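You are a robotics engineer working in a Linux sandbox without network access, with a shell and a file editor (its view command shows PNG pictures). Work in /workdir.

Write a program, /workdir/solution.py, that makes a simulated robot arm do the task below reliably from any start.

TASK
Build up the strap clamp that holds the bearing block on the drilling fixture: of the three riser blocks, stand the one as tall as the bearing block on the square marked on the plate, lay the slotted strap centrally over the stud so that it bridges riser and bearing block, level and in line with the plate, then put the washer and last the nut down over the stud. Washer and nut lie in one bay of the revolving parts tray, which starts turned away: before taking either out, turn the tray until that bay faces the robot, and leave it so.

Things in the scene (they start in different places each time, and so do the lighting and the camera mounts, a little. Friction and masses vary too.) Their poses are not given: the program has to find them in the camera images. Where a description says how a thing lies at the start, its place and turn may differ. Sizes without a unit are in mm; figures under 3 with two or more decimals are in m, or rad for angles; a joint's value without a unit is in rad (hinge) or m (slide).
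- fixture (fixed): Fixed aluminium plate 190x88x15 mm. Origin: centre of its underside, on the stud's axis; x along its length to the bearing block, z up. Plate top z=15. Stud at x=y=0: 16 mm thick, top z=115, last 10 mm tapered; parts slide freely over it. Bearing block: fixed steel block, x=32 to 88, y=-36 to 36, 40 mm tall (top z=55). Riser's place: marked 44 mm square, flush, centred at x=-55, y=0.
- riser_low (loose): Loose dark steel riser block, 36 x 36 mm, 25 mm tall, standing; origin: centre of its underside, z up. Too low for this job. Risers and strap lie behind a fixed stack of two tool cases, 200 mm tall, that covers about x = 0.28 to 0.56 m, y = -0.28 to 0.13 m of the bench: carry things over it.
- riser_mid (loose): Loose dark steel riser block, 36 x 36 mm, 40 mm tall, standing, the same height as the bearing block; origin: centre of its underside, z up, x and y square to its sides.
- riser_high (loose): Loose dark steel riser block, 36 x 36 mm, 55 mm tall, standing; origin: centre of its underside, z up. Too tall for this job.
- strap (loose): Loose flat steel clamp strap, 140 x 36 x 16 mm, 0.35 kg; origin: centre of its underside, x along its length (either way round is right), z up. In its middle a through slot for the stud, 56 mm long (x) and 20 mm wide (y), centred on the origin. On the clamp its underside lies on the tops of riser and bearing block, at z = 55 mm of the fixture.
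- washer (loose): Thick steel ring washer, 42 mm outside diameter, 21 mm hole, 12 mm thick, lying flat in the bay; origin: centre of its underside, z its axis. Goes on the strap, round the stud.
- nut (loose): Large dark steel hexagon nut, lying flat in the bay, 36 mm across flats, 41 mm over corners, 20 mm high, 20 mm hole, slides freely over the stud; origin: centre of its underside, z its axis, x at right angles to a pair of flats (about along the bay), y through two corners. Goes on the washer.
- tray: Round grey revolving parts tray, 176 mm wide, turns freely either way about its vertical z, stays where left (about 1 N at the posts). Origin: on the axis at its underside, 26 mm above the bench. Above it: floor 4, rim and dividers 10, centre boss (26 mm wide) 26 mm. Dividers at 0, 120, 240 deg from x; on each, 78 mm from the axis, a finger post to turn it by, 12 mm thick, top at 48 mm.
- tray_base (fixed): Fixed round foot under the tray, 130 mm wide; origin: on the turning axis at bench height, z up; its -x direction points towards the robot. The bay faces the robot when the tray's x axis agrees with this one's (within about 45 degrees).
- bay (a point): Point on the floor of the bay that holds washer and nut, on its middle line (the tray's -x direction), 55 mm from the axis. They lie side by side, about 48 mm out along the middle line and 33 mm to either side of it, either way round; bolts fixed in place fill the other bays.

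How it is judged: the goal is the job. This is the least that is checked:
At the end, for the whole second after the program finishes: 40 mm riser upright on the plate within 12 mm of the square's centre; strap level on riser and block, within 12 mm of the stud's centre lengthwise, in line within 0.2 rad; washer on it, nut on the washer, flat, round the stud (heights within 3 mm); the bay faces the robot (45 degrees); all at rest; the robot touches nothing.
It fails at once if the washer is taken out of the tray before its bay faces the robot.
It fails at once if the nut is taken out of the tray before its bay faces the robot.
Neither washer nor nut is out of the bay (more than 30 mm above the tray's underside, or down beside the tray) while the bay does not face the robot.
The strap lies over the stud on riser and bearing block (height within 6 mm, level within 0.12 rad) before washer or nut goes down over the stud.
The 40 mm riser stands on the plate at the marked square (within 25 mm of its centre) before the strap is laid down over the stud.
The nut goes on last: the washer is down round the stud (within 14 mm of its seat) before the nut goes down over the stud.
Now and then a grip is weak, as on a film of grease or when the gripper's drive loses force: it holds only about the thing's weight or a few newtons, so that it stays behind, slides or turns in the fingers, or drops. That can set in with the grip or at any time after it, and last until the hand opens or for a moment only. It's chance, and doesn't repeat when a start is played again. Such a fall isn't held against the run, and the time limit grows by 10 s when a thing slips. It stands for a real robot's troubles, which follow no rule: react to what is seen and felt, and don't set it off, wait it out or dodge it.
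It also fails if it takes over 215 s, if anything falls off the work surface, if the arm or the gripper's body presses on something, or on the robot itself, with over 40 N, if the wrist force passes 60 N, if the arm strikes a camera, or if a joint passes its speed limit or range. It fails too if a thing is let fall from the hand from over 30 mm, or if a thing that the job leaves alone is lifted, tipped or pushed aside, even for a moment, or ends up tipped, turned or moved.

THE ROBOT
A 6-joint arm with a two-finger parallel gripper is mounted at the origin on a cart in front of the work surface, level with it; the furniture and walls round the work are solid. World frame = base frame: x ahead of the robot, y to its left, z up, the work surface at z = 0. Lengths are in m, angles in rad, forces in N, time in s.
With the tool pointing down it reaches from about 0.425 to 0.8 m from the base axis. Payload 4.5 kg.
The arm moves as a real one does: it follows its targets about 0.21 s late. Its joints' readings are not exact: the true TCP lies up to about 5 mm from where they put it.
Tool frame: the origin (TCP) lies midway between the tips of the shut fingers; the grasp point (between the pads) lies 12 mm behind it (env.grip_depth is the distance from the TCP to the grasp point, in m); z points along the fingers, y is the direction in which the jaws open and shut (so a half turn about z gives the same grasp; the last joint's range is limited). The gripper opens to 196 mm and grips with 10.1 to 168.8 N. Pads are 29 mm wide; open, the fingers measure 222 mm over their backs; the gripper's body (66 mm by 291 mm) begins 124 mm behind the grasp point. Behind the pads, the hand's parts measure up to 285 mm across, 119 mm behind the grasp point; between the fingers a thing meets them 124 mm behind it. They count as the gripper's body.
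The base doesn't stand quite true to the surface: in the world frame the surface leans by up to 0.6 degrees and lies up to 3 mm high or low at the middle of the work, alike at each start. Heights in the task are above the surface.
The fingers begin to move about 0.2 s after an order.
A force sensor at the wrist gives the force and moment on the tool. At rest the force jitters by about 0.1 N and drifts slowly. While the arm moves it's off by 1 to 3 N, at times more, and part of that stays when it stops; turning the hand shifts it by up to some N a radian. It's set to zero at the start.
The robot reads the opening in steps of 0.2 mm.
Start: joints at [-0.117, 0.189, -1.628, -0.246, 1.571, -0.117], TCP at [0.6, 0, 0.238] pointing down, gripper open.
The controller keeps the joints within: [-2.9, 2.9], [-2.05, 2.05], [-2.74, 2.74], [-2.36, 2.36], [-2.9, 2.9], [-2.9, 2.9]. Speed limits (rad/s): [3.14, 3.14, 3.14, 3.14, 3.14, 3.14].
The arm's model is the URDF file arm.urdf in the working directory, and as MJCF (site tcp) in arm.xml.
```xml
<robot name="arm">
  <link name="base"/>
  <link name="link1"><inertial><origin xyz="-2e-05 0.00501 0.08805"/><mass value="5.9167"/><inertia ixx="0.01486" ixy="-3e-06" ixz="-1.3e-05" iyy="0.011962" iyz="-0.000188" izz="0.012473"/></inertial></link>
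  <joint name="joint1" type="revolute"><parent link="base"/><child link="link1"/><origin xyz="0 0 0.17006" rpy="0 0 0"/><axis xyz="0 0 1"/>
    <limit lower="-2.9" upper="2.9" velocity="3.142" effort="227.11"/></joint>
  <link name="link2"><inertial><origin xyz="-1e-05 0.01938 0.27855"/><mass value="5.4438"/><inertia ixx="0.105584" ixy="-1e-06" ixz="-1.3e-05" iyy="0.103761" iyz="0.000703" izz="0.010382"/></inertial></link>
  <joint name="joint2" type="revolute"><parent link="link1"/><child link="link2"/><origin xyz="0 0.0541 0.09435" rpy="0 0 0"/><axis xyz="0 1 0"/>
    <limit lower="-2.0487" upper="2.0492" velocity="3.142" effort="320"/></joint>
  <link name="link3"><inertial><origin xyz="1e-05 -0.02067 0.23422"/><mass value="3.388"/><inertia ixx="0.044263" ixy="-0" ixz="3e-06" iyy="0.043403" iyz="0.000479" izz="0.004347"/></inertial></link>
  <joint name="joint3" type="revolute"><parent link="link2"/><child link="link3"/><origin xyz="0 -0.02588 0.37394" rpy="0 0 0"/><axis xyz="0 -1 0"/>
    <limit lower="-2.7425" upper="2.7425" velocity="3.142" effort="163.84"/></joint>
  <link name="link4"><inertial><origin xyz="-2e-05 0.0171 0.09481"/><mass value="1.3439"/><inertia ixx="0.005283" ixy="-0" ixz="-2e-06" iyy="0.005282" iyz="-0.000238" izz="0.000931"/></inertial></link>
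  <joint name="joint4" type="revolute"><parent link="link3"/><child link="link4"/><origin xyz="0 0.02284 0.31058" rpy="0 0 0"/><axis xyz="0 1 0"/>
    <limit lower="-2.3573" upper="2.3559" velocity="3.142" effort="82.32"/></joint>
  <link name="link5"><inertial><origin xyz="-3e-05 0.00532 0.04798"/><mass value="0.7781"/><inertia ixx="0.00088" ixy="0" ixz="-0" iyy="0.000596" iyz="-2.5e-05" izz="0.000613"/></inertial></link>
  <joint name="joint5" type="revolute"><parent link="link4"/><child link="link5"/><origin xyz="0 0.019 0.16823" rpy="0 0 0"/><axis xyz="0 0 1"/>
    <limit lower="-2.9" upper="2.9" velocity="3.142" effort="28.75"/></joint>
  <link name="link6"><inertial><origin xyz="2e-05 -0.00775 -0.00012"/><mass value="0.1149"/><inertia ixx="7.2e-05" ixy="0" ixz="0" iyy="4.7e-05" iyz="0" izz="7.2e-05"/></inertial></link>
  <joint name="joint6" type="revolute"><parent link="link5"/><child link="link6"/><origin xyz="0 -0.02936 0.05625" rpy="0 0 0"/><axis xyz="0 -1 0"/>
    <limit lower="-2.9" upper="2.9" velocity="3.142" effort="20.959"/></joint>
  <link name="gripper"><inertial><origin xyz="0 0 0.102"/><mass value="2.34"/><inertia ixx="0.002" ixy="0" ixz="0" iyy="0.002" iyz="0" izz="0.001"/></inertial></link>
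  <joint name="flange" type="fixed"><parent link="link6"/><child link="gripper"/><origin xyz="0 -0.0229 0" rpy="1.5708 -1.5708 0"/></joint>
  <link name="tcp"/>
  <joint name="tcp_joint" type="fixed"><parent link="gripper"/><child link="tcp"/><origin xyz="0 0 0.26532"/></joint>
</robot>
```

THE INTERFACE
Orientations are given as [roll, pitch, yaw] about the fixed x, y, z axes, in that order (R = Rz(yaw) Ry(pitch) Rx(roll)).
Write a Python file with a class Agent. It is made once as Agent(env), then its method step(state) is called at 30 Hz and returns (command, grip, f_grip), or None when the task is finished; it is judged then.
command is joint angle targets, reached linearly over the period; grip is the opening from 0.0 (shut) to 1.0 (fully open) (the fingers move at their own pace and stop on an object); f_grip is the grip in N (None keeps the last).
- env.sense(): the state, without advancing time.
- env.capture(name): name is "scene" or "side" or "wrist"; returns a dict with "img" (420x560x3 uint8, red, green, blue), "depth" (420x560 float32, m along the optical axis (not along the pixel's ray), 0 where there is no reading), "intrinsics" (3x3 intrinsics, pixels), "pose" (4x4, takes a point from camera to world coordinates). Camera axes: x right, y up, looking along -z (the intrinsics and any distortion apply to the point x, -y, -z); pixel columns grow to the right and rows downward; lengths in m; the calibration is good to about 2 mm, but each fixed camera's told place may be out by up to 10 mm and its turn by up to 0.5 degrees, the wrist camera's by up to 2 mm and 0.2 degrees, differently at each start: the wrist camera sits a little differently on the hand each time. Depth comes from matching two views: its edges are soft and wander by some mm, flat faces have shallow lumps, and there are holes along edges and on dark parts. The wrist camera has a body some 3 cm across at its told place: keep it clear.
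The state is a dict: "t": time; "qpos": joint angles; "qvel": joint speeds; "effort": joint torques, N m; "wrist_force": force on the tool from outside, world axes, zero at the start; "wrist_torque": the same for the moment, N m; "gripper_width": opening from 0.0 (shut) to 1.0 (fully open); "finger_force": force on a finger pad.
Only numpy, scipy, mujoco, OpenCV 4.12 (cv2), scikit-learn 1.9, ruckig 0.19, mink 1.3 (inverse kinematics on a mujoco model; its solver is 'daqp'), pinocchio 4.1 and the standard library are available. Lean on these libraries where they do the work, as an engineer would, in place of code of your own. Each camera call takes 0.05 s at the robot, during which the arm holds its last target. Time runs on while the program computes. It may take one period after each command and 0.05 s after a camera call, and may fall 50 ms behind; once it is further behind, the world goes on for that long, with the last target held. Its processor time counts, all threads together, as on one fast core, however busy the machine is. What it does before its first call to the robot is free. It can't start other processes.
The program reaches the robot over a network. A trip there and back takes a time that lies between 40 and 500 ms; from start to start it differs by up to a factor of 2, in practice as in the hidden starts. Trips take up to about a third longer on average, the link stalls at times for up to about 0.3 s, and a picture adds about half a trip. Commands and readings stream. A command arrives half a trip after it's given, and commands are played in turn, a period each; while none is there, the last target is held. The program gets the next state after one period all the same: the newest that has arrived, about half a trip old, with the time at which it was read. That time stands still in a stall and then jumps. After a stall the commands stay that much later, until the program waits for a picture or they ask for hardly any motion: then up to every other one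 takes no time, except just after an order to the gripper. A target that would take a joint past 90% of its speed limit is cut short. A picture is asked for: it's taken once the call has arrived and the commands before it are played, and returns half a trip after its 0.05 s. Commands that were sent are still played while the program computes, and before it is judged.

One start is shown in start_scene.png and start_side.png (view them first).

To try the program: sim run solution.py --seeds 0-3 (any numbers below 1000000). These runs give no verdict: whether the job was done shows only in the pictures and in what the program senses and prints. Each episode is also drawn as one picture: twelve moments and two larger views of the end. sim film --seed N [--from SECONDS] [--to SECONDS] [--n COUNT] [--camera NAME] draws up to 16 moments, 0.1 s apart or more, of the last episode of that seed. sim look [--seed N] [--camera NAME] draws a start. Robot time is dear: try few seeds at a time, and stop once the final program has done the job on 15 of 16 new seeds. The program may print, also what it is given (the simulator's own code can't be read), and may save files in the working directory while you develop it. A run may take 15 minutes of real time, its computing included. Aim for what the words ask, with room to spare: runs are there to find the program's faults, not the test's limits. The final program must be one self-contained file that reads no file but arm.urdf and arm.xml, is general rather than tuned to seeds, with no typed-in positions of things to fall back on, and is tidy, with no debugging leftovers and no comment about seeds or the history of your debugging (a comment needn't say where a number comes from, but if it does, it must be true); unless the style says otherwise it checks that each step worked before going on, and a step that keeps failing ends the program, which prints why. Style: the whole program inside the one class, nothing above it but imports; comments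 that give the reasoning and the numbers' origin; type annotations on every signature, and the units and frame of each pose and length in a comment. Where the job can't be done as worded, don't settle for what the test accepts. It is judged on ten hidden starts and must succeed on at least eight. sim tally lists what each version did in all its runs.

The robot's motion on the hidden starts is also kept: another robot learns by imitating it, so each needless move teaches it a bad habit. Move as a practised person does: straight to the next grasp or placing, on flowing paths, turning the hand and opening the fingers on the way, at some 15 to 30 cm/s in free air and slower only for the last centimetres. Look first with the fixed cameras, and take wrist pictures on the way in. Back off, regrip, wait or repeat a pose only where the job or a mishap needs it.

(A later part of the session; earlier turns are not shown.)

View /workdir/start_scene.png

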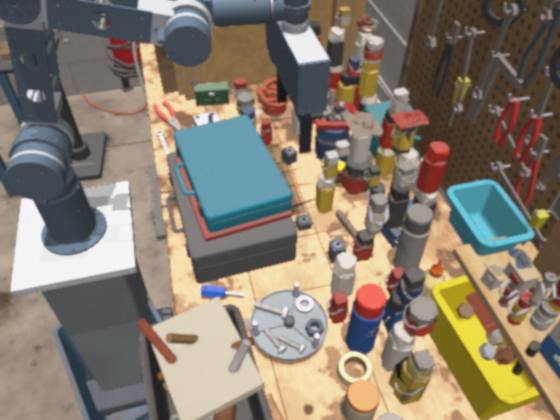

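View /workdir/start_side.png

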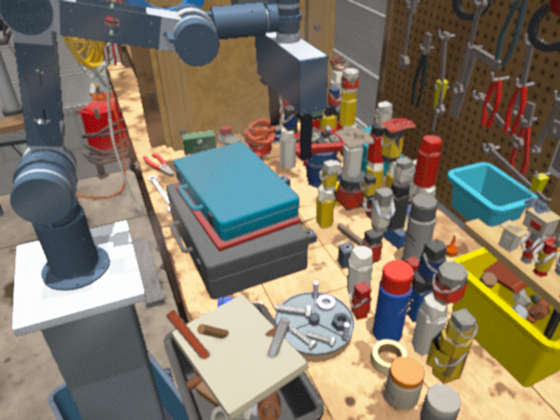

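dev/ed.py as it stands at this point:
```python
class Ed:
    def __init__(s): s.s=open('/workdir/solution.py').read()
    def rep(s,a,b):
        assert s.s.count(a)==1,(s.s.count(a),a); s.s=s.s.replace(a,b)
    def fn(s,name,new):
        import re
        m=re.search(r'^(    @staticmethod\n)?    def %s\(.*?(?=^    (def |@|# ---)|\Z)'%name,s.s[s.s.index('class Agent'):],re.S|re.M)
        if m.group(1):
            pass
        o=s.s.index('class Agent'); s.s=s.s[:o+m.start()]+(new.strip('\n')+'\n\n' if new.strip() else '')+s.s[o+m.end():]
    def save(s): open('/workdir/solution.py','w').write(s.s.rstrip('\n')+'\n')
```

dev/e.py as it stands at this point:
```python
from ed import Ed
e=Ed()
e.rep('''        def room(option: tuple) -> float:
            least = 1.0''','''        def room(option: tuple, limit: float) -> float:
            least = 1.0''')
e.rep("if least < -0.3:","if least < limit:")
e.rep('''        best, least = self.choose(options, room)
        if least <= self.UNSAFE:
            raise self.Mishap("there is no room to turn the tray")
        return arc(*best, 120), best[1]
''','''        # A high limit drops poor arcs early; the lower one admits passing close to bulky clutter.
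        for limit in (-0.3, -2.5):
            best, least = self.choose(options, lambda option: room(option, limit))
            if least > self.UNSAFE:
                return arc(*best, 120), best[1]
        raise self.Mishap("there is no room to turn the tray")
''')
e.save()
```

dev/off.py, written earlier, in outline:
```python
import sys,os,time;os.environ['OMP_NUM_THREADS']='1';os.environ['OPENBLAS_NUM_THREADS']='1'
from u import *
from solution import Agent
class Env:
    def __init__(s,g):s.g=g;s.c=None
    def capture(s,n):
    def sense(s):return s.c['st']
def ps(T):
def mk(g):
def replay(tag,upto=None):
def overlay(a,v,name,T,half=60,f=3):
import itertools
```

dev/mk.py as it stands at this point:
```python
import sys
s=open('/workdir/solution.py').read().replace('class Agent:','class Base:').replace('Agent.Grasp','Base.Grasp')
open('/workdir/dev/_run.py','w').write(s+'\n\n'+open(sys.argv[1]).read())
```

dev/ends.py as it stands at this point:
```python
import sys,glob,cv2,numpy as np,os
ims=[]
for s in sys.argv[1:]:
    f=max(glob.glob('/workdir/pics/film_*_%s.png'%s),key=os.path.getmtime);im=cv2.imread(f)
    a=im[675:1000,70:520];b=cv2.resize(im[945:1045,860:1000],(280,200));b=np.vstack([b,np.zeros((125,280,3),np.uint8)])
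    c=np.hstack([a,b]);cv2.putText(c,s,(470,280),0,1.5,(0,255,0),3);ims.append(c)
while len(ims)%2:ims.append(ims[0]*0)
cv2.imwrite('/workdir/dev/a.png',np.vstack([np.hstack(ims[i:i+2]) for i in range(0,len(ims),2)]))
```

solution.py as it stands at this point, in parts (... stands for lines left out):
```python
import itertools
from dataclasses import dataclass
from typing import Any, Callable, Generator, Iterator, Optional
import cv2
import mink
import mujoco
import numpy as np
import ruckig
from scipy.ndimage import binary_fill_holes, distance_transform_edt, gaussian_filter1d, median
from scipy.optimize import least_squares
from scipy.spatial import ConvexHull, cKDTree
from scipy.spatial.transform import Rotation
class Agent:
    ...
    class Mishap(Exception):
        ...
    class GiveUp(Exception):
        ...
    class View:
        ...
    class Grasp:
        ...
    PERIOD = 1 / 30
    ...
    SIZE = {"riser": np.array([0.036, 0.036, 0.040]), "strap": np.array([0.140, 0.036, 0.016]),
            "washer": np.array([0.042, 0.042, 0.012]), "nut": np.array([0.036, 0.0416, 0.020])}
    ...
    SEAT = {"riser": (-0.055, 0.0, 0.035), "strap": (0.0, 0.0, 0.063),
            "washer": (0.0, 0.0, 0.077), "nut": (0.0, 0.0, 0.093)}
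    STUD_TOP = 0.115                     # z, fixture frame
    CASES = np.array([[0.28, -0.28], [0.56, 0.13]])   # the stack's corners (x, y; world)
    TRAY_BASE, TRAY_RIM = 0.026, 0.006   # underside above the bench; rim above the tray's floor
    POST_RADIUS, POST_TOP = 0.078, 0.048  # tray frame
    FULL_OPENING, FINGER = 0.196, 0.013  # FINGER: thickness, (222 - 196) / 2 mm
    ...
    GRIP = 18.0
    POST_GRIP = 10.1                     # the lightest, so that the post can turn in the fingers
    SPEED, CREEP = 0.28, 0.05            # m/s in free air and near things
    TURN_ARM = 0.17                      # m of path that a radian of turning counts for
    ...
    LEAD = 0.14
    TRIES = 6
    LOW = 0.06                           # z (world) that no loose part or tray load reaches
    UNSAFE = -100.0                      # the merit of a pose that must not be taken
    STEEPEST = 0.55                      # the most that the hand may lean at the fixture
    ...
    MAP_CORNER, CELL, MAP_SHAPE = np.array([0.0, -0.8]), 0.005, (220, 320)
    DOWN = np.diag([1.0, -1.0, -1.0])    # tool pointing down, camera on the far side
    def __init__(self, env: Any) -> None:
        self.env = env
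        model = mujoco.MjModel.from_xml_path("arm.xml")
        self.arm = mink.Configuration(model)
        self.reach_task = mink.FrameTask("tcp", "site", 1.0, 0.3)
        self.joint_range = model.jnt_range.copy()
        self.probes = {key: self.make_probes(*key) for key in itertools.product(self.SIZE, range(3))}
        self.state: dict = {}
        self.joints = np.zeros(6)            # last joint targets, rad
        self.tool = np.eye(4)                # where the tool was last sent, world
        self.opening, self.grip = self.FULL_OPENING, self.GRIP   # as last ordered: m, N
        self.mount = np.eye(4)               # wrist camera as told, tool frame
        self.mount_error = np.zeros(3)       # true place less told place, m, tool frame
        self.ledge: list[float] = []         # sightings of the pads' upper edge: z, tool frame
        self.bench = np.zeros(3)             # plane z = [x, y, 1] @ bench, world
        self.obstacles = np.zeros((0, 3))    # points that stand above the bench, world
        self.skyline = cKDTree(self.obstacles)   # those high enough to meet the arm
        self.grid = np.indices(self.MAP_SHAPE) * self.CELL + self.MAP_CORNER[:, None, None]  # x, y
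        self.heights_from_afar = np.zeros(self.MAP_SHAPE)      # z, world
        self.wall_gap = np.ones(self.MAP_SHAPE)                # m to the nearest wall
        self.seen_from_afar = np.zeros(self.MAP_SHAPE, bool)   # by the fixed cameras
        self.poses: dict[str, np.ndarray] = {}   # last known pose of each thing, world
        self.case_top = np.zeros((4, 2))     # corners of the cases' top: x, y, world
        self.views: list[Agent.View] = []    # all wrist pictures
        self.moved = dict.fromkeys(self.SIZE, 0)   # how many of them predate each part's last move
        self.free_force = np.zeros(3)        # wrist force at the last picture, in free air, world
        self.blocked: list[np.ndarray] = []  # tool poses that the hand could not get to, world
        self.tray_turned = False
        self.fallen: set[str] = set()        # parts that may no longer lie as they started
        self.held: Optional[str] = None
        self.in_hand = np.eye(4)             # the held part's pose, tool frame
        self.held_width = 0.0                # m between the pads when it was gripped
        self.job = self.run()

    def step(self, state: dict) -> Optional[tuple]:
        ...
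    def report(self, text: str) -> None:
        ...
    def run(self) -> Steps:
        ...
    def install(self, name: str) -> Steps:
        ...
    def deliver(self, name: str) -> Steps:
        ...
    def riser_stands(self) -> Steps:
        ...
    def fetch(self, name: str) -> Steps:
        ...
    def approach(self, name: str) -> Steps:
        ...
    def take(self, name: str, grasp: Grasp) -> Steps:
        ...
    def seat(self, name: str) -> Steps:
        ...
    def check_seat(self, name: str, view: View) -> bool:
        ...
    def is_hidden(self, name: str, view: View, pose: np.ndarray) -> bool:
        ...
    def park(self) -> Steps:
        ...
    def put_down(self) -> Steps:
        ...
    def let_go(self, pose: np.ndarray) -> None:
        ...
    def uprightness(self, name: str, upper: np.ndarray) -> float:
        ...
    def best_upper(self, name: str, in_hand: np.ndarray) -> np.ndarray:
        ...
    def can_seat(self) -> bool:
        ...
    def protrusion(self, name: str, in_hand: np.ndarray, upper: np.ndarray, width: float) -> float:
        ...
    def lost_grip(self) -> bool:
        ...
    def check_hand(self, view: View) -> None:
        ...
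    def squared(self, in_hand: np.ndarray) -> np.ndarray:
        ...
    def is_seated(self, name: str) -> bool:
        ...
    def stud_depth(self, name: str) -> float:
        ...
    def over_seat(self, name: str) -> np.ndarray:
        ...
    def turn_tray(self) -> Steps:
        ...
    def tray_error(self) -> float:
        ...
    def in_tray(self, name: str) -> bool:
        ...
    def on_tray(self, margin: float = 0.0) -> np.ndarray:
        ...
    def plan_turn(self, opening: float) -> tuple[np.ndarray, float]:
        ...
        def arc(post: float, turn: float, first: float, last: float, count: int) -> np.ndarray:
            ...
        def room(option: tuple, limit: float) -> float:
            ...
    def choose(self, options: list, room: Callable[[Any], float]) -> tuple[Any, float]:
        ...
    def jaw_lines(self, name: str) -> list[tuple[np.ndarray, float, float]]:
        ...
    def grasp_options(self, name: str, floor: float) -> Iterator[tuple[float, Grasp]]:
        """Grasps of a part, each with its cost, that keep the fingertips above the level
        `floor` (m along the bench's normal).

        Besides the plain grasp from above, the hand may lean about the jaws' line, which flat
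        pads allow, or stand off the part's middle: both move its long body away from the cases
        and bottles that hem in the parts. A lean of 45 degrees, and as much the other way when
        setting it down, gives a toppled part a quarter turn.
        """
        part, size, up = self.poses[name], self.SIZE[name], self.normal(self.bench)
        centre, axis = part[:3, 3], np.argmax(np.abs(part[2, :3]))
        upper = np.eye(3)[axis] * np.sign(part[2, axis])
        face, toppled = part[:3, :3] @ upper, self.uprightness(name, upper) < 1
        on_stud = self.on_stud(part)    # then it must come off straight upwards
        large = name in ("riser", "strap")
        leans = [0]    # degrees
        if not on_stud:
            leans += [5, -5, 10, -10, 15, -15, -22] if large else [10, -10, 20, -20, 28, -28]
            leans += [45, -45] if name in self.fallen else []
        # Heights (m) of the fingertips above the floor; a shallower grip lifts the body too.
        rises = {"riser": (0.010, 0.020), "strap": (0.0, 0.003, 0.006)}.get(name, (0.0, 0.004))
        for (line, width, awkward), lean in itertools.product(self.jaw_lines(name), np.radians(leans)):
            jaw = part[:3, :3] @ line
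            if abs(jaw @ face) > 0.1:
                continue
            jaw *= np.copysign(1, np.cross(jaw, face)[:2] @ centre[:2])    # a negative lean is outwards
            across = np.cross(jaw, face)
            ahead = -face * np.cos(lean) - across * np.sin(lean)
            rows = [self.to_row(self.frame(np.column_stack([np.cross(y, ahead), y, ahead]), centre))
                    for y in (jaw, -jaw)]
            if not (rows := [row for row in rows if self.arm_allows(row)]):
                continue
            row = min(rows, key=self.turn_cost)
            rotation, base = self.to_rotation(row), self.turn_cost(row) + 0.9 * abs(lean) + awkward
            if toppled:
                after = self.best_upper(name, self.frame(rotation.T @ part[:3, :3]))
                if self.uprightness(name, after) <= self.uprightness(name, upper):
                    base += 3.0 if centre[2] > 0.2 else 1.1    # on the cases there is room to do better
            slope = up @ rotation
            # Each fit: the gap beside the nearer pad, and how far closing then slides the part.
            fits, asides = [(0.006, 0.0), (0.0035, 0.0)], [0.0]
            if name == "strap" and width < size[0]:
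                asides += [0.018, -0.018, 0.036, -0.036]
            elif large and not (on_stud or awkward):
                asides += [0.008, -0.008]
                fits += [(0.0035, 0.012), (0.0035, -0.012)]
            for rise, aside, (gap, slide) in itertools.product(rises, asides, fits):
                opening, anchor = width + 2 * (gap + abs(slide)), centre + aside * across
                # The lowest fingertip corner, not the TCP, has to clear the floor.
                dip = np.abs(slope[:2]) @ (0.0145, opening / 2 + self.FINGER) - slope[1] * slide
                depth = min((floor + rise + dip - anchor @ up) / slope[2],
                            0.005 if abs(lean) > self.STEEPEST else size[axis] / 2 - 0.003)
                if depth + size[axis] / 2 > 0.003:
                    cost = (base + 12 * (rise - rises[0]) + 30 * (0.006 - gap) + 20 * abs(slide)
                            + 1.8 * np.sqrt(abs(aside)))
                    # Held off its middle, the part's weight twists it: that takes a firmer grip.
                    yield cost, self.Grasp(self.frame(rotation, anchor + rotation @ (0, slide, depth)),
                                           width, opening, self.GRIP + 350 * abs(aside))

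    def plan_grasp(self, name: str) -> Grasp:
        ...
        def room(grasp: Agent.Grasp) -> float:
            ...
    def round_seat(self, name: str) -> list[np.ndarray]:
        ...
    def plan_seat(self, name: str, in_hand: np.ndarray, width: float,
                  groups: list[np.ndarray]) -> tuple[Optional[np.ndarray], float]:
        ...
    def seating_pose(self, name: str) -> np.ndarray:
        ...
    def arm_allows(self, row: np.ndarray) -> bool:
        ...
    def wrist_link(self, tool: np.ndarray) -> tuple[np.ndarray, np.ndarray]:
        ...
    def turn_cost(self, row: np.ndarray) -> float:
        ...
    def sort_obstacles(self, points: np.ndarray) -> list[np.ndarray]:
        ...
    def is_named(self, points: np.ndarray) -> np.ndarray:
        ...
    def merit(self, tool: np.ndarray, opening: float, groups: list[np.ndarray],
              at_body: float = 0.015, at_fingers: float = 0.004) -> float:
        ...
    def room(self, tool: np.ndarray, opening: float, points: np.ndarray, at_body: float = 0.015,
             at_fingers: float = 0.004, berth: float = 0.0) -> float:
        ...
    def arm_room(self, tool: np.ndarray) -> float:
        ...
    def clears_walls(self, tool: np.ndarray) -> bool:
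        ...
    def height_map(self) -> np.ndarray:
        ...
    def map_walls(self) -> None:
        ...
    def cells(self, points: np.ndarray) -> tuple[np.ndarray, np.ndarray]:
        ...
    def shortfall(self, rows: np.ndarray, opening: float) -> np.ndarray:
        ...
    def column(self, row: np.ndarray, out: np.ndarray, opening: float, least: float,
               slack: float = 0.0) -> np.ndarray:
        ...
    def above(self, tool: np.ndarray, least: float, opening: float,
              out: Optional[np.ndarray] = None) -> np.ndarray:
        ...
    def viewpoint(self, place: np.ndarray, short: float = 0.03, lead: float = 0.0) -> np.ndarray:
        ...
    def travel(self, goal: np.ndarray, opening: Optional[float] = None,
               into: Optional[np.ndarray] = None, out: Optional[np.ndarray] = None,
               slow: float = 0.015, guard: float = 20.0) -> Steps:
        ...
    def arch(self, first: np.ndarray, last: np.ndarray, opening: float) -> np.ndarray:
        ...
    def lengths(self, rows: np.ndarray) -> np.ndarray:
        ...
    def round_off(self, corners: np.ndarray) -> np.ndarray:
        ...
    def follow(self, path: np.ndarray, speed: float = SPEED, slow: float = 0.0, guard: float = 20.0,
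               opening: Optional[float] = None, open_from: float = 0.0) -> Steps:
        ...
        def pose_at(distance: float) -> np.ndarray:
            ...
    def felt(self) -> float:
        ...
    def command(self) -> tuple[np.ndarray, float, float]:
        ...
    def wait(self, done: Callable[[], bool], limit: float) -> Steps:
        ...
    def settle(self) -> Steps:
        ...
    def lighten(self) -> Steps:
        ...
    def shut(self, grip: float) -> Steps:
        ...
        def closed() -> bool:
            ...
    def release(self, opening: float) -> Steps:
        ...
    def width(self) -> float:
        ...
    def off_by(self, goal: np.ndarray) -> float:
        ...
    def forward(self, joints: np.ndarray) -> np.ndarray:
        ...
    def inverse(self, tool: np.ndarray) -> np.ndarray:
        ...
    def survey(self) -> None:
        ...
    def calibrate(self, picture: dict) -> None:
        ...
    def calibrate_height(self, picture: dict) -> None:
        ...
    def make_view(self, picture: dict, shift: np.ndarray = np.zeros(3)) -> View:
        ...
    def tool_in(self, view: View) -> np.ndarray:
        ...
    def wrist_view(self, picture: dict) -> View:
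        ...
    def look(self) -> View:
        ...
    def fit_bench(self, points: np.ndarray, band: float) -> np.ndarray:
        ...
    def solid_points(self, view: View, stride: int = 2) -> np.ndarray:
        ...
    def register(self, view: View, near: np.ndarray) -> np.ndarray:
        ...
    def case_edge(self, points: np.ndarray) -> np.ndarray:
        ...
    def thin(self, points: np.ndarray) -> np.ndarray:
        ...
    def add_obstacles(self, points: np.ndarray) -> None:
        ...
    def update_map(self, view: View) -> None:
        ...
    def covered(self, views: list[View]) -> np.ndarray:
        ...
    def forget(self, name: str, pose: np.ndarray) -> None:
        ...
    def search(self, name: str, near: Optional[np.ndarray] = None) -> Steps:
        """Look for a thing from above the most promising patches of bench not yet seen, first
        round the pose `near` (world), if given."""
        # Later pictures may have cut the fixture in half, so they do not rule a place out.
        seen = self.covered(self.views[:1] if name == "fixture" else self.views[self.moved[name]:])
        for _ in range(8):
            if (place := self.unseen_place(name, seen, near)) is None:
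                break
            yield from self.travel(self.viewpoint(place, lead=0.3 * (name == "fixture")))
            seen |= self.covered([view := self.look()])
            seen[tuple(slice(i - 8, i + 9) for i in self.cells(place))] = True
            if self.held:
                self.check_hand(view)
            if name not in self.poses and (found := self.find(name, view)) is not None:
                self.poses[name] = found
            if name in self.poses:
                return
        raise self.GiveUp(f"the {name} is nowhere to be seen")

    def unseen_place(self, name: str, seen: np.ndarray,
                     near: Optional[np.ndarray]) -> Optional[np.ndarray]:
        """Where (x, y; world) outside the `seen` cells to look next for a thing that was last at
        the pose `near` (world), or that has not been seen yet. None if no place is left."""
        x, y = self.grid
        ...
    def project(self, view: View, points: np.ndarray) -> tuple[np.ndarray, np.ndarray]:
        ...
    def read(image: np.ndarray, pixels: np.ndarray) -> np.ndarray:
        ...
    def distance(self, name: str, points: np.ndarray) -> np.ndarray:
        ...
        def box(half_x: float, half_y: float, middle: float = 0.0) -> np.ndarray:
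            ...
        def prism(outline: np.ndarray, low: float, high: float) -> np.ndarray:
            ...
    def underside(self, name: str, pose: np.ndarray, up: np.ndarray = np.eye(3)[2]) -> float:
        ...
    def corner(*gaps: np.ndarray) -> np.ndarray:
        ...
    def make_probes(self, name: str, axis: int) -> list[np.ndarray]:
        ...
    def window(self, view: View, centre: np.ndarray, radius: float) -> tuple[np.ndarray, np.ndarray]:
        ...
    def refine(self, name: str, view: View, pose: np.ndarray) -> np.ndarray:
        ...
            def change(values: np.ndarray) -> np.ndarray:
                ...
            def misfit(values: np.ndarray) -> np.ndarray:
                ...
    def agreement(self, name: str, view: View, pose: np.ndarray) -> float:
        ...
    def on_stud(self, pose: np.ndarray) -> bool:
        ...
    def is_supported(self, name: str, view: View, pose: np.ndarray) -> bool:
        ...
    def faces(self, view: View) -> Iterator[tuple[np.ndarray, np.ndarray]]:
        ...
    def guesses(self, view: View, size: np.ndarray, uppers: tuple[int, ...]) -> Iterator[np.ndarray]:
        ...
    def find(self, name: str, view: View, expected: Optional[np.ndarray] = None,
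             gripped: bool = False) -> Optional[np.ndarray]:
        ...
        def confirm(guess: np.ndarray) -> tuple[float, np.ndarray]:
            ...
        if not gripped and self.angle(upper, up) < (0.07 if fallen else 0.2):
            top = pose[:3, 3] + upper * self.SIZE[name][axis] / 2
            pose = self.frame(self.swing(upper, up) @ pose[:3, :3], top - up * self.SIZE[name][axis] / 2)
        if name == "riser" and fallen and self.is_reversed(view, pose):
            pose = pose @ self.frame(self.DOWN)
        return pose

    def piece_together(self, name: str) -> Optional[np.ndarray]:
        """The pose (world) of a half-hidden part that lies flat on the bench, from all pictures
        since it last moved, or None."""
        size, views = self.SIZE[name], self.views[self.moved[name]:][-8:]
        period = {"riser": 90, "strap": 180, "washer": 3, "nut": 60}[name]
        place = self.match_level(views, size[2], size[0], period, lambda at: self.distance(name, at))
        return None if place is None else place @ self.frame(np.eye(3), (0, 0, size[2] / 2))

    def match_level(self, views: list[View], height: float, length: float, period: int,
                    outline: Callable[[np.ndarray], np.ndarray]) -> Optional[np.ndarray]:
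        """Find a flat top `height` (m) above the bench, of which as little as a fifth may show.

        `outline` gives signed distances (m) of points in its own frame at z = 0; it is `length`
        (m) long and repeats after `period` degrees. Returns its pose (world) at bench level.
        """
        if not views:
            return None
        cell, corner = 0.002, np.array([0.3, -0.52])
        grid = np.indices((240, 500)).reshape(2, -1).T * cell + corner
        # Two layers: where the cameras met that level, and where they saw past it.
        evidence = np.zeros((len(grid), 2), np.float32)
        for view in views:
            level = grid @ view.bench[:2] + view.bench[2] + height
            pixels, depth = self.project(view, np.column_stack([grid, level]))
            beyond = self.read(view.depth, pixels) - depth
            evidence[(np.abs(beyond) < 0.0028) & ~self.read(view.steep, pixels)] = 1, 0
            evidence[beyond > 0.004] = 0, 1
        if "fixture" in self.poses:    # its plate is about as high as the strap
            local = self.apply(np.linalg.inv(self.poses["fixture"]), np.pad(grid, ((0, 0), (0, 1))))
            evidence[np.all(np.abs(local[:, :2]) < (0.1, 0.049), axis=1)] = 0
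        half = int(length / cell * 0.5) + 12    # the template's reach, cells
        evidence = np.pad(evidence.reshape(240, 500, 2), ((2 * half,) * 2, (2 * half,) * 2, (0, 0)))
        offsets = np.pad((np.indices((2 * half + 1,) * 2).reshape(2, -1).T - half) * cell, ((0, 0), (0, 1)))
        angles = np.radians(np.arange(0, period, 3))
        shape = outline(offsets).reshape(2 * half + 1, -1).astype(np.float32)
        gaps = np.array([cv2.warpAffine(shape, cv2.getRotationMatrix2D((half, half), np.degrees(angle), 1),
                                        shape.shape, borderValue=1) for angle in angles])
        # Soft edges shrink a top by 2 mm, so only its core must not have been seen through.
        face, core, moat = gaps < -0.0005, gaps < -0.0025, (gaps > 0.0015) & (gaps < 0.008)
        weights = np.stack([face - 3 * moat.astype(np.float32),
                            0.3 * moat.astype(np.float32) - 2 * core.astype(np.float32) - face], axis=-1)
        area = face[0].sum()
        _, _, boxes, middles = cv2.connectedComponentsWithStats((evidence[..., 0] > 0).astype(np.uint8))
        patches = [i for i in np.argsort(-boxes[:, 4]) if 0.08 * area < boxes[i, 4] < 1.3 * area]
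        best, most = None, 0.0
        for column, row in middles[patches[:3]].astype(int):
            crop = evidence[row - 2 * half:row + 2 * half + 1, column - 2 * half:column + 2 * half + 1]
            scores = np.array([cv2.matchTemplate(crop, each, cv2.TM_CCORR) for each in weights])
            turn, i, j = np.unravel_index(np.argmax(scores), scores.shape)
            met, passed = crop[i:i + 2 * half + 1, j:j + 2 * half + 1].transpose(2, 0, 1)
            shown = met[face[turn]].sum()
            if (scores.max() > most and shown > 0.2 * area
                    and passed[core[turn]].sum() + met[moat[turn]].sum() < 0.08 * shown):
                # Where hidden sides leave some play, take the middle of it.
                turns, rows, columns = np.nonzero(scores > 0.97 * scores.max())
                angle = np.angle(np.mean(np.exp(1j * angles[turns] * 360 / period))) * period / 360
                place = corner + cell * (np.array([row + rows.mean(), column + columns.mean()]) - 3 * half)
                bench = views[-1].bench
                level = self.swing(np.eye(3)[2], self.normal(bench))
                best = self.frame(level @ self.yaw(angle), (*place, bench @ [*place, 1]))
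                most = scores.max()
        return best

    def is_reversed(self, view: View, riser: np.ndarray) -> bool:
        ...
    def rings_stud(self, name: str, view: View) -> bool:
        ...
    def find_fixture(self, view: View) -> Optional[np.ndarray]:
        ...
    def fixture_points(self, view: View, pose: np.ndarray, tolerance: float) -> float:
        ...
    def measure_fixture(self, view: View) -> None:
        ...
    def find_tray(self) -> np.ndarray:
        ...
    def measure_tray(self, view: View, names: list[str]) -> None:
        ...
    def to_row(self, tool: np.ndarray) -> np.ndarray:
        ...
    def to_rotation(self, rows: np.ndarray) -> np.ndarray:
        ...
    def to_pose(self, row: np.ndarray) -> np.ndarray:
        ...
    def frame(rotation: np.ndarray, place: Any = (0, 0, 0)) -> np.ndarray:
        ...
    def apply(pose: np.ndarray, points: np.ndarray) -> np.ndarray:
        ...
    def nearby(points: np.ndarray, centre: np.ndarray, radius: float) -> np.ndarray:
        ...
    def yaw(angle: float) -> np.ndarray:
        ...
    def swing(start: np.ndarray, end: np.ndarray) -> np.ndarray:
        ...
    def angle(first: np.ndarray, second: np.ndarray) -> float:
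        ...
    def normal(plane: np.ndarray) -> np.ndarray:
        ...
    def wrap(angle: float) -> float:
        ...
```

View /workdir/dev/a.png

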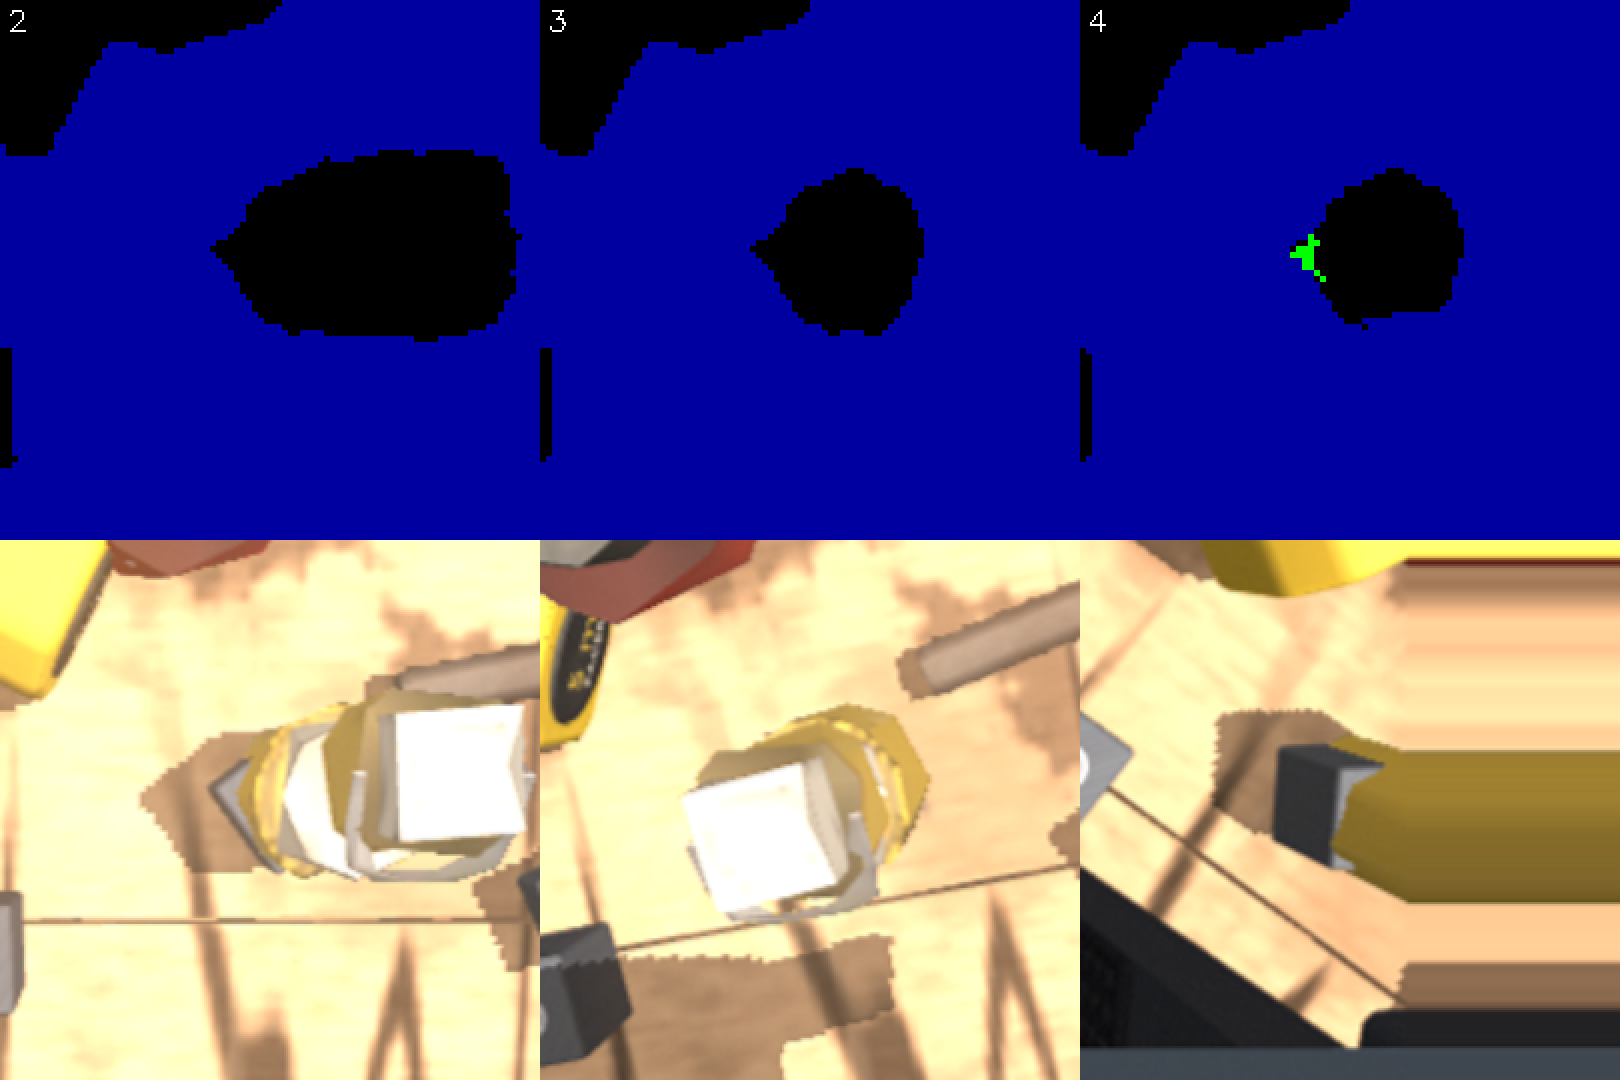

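```bash
cd /workdir/dev; cat > e.py <<'E'
from ed import Ed
e=Ed()
e.rep('''            if name in self.poses:
                return
        raise self.GiveUp(f"the {name} is nowhere to be seen")
''','''            if name in self.poses:
                return
        # It is nowhere in the open, so a corner that shows beside something else must do.
        if name == "fixture" or (found := self.piece_together(name, share=0.04)) is None:
            raise self.GiveUp(f"the {name} is nowhere to be seen")
        self.report(f"only a corner of the {name} shows")
        self.poses[name] = found
        self.glimpsed.add(name)
''')
e.rep('''        self.held: Optional[str] = None
''','''        self.glimpsed: set[str] = set()      # parts whose pose rests on one corner
        self.held: Optional[str] = None
''')
e.rep('''    def piece_together(self, name: str) -> Optional[np.ndarray]:
        """The pose (world) of a half-hidden part that lies flat on the bench, from all pictures
        since it last moved, or None."""''','''    def piece_together(self, name: str, share: float = 0.2) -> Optional[np.ndarray]:
        """The pose (world) of a part that lies flat on the bench and shows at least this share of
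        its top, from all pictures since it last moved, or None."""''')
e.rep("period, lambda at: self.distance(name, at))","period, lambda at: self.distance(name, at), share)")
e.rep('''outline: Callable[[np.ndarray], np.ndarray]) -> Optional[np.ndarray]:
        """Find a flat top `height` (m) above the bench, of which as little as a fifth may show.''','''outline: Callable[[np.ndarray], np.ndarray], share: float = 0.2) -> Optional[np.ndarray]:
        """Find a flat top `height` (m) above the bench, of which as little as `share` may show.''')
e.rep("if 0.08 * area < boxes[i, 4] < 1.3 * area]","if 0.4 * share < boxes[i, 4] / area < 1.3]")
e.rep("middles[patches[:3]]","middles[patches[:round(0.6 / share)]]")
e.rep('''shown > 0.2 * area
                    and passed[core[turn]].sum() + met[moat[turn]].sum() < 0.08 * shown)''','''shown > share * area
                    and passed[core[turn]].sum() + met[moat[turn]].sum() < max(0.08 * shown, 3))''')
e.rep('''            for rise, aside, (gap, slide) in itertools''','''            if name in self.glimpsed and name not in self.fallen:
                fits, asides = [(0.012, 0.0)], [0.0]    # its place is unsure by several mm
            for rise, aside, (gap, slide) in itertools''')
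e.rep("30 * (0.006 - gap)","30 * (fits[0][0] - gap)")
e.save()
E
python e.py; awk 'length>108{print NR": "length}' ../solution.py; cat > t27.py <<'E'
from off import *
for i,a,v,c in replay('4075'):
    t=time.time();print(i,ps(a.piece_together('riser',.04)),time.time()-t)
for tag in('2071','2109'):
  for i,a,v,c in replay(tag):
    print(tag,i,ps(a.piece_together('riser',.04)))
    if i>3:break
E
python t27.py; cd ..; python dev/mk.py dev/plain.py; sim run dev/_run.py --seeds 206 | grep -v drawn; head -22 $(ls -t data/*.txt | head -1)
```

```text
1547: 109
3 None 0.2657179832458496
4 (670.1 -76.1 18.8 yaw 45.0 tilt 0.4) 0.3450496196746826
2071 3 (628.1 -325.5 18.0 yaw -17.0 tilt 0.6)
2071 4 (629.3 -324.1 17.7 yaw -17.4 tilt 0.4)
2109 3 (661.6 -62.2 18.7 yaw 0.6 tilt 0.5)
2109 4 (660.1 -64.1 18.1 yaw -4.5 tilt 0.2)
seed 206: ran (60.98 s, 2.78 s of it while the program computed)
  peaks (forces smoothed over 0.04 s; joint_speed as a share of its limit): {'wrist_N': 19.38, 'joint_speed': 0.52}
  printed:
    r_225530_4151
       4.6 s  only a corner of the riser shows
       6.8 s  no grasp of the riser keeps well clear of the clutter: going in slowly
      17.5 s  riser is in place
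      27.2 s  strap is in place
      36.0 s  tray turned by 197 degrees
      47.5 s  washer is in place
      59.4 s  nut is in place
      59.4 s  the clamp is built
    {'riser': '(-54.0 0.6 34.7 y-7 t0.2)', 'strap': '(1.7 -0.9 62.6 y0 t0.2)', 'washer': '(0.3 0.4 77.0 y0 t0.0)', 'nut': '(0.0 0.0 93.0 y-0 t0.0)'}
1 run
   0.0 #2 find riser None 
   0.0 #2 find strap (616.5 200.0 9.6 y95 t0.4) 0.90
   0.0 #2 find riser None 
   2.1   move 2.1s to (635.5 -119.5 230.0 y-11 t0.0) ok=True Fmax [1.  2.3 1.1] w 196.0 ff 0.0
   2.4 #3 find riser None 
   4.4   move 2.0s to (520.6 187.5 230.0 y36 t0.0) ok=True Fmax [1.4 2.7 1.6] w 196.0 ff 0.0
   4.6 #4 find riser None 
   4.6 ** only a corner of the riser shows
   4.6 grasp (670.1 -76.1 21.7 y45 t0.4) open 60 True
   6.6   move 2.0s to (671.3 -76.7 231.7 y45 t0.4) ok=True Fmax [1.7 2.5 1.3] w 60.1 ff 0.0
   6.8 #5 find riser None 
   6.8 grasp (670.1 -76.1 21.7 y45 t0.4) open 60 True
   6.8 ** no grasp of the riser keeps well clear of the clutter: going in slowly
   9.7   move 2.9s to (670.1 -76.1 21.7 y45 t0.4) ok=True Fmax [1.4 1.5 2.8] w 60.1 ff 0.0
  13.3   move 2.8s to (423.3 240.8 200.0 y77 t0.0) ok=True Fmax [2.6 3.1 4.3] w 38.1 ff 16.8
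  13.6 #6 find riser (424.6 239.8 200.5 y70 t0.3) 1.00
  13.6 hand (0.0 0.0 3.0 y0 t0.0) -> (0.6 -0.0 0.9 y0 t0.3)
  13.6 #6 find fixture (519.3 277.1 1.0 y87 t0.3) 
  15.7   move 2.1s to (516.6 221.6 37.4 y87 t0.4) ok=True Fmax [2.5 1.5 4.7] w 38.1 ff 16.8
  17.3   move 0.9s to (517.1 221.0 147.4 y87 t0.4) ok=True Fmax [1.1 1.  3.3] w 50.1 ff 0.0
  17.5 fixture (518.6 277.8 1.8 y87 t0.0)
  17.5 #7 find riser (516.3 222.2 36.5 y80 t0.4) 0.98
```

```bash
cd /workdir/dev; cat > e.py <<'E'
from ed import Ed
e=Ed()
e.rep('''        if name == "fixture" or (found := self.piece_together(name, share=0.04)) is None:
''','''        untouched = name in self.SIZE and name not in self.fallen
        if not untouched or (found := self.piece_together(name, share=0.04)) is None:
''')
e.rep('''                    outline: Callable[[np.ndarray], np.ndarray], share: float = 0.2) -> Optional[np.ndarray]:''','''                    outline: Callable[[np.ndarray], np.ndarray],
                    share: float = 0.2) -> Optional[np.ndarray]:''')
e.save()
E
python e.py; cd ..; awk 'length>108{print NR": "length": "$0}' solution.py; md5sum solution.py; sim run solution.py --seeds 300-307 | grep -v -E "drawn|is in place"; python dev/ends.py 300 301 302 303 304 305 306 307
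```

View /workdir/dev/a.png

```text
72a737a38aa58d19f6e3a1f949a14756  solution.py
seed 300: ran (57.74 s, 2.2 s of it while the program computed)
  peaks (forces smoothed over 0.04 s; joint_speed as a share of its limit): {'wrist_N': 28.34, 'joint_speed': 0.43}
  printed:
       4.8 s  no grasp of the riser keeps well clear of the clutter: going in slowly
      33.4 s  tray turned by 145 degrees
      56.1 s  the clamp is built
seed 301: ran (55.53 s, 2.12 s of it while the program computed)
  peaks (forces smoothed over 0.04 s; joint_speed as a share of its limit): {'wrist_N': 20.68, 'joint_speed': 0.44}
  printed:
      31.2 s  tray turned by 184 degrees
      54.0 s  the clamp is built
seed 302: ran (55.84 s, 2.47 s of it while the program computed)
  peaks (forces smoothed over 0.04 s; joint_speed as a share of its limit): {'wrist_N': 10.62, 'joint_speed': 0.47}
  printed:
       2.7 s  no grasp of the riser keeps well clear of the clutter: going in slowly
      30.9 s  tray turned by 141 degrees
      54.3 s  the clamp is built
seed 303: ran (64.43 s, 3.01 s of it while the program computed)
  peaks (forces smoothed over 0.04 s; joint_speed as a share of its limit): {'wrist_N': 30.65, 'joint_speed': 0.41}
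  printed:
      13.0 s  no grasp of the strap keeps well clear of the clutter: going in slowly
      30.9 s  tray turned by -171 degrees
      62.9 s  the clamp is built
seed 304: ran (71.89 s, 3.57 s of it while the program computed)
  peaks (forces smoothed over 0.04 s; joint_speed as a share of its limit): {'wrist_N': 29.23, 'joint_speed': 0.46}
  printed:
      14.6 s  no grasp of the strap keeps well clear of the clutter: going in slowly
      33.3 s  tray turned by -124 degrees
      60.6 s  nut: it slipped from the fingers
      70.3 s  the clamp is built
seed 305: ran (54.22 s, 2.94 s of it while the program computed)
  peaks (forces smoothed over 0.04 s; joint_speed as a share of its limit): {'wrist_N': 24.61, 'joint_speed': 0.51}
  printed:
      29.6 s  tray turned by -138 degrees
      52.6 s  the clamp is built
seed 306: ran (55.84 s, 2.32 s of it while the program computed)
  peaks (forces smoothed over 0.04 s; joint_speed as a share of its limit): {'wrist_N': 30.23, 'joint_speed': 0.42}
  printed:
       2.4 s  no grasp of the riser keeps well clear of the clutter: going in slowly
      31.9 s  tray turned by -164 degrees
      54.3 s  the clamp is built
seed 307: ran (57.26 s, 2.35 s of it while the program computed)
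  peaks (forces smoothed over 0.04 s; joint_speed as a share of its limit): {'wrist_N': 26.96, 'joint_speed': 0.44}
  printed:
      16.1 s  no grasp of the strap keeps well clear of the clutter: going in slowly
      32.4 s  tray turned by -125 degrees
      55.7 s  the clamp is built
8 run
```

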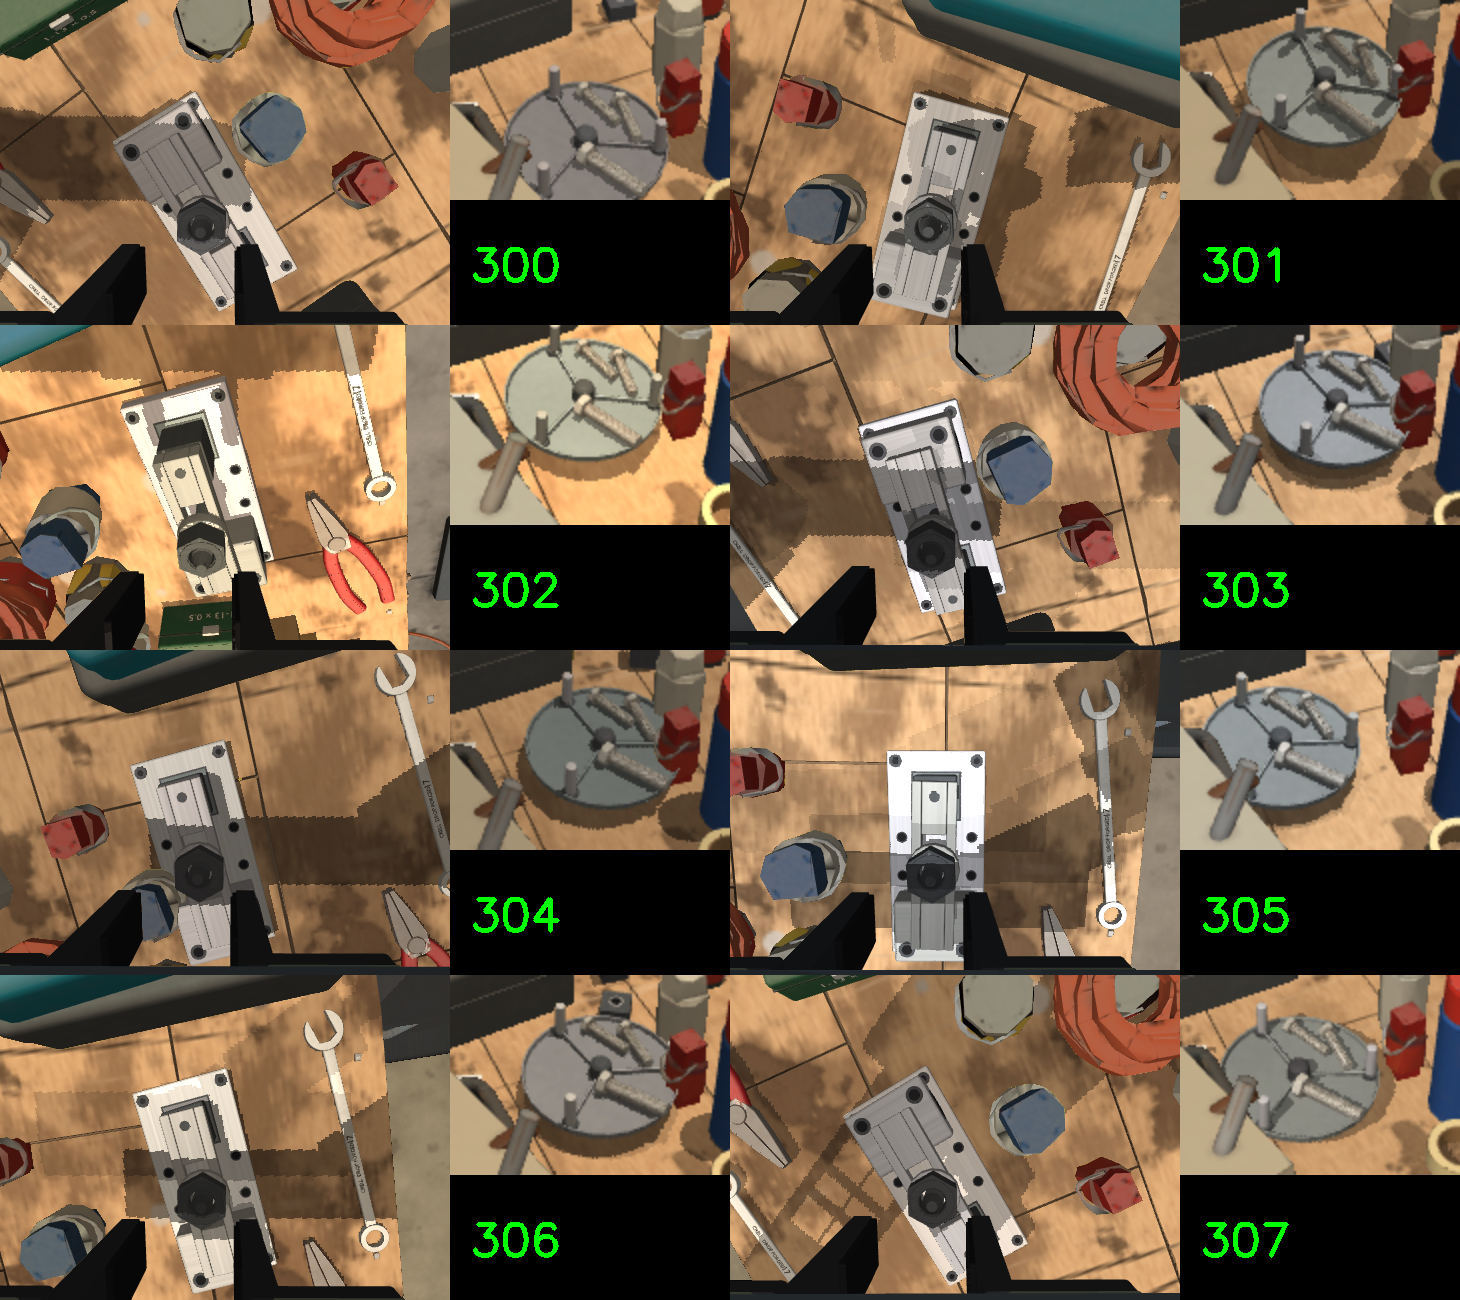

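```bash
cd /workdir; sim film --seed 303 --from 40 --to 58 --n 16 --camera wrist; sim tally | tail -8
```

```text
picture: /workdir/pics/part_1_303.png
version 18, dev/_run.py: 4 runs, on seeds 43-46; peak wrist force 30 N, highest fall 184 mm, largest shift of a thing to be left alone 0 mm
version 19, solution.py: 8 runs, on seeds 100-107; peak wrist force 73 N, highest fall 0 mm, largest shift of a thing to be left alone 0 mm
version 20, dev/_run.py: 1 runs, on seeds 106; peak wrist force 5 N, highest fall 0 mm, largest shift of a thing to be left alone 0 mm
version 21, dev/_run.py: 1 runs, on seeds 106; peak wrist force 15 N, highest fall 0 mm, largest shift of a thing to be left alone 0 mm
version 22, solution.py: 8 runs, on seeds 200-207; peak wrist force 31 N, highest fall 2 mm, largest shift of a thing to be left alone 0 mm
version 23, dev/_run.py: 1 runs, on seeds 206; peak wrist force 2 N, highest fall 0 mm, largest shift of a thing to be left alone 0 mm
version 24, dev/_run.py: 1 runs, on seeds 206; peak wrist force 19 N, highest fall 0 mm, largest shift of a thing to be left alone 0 mm
version 25, solution.py as it stands: 8 runs, on seeds 300-307; peak wrist force 31 N, highest fall 1 mm, largest shift of a thing to be left alone 0 mm
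```

View /workdir/pics/part_1_303.png

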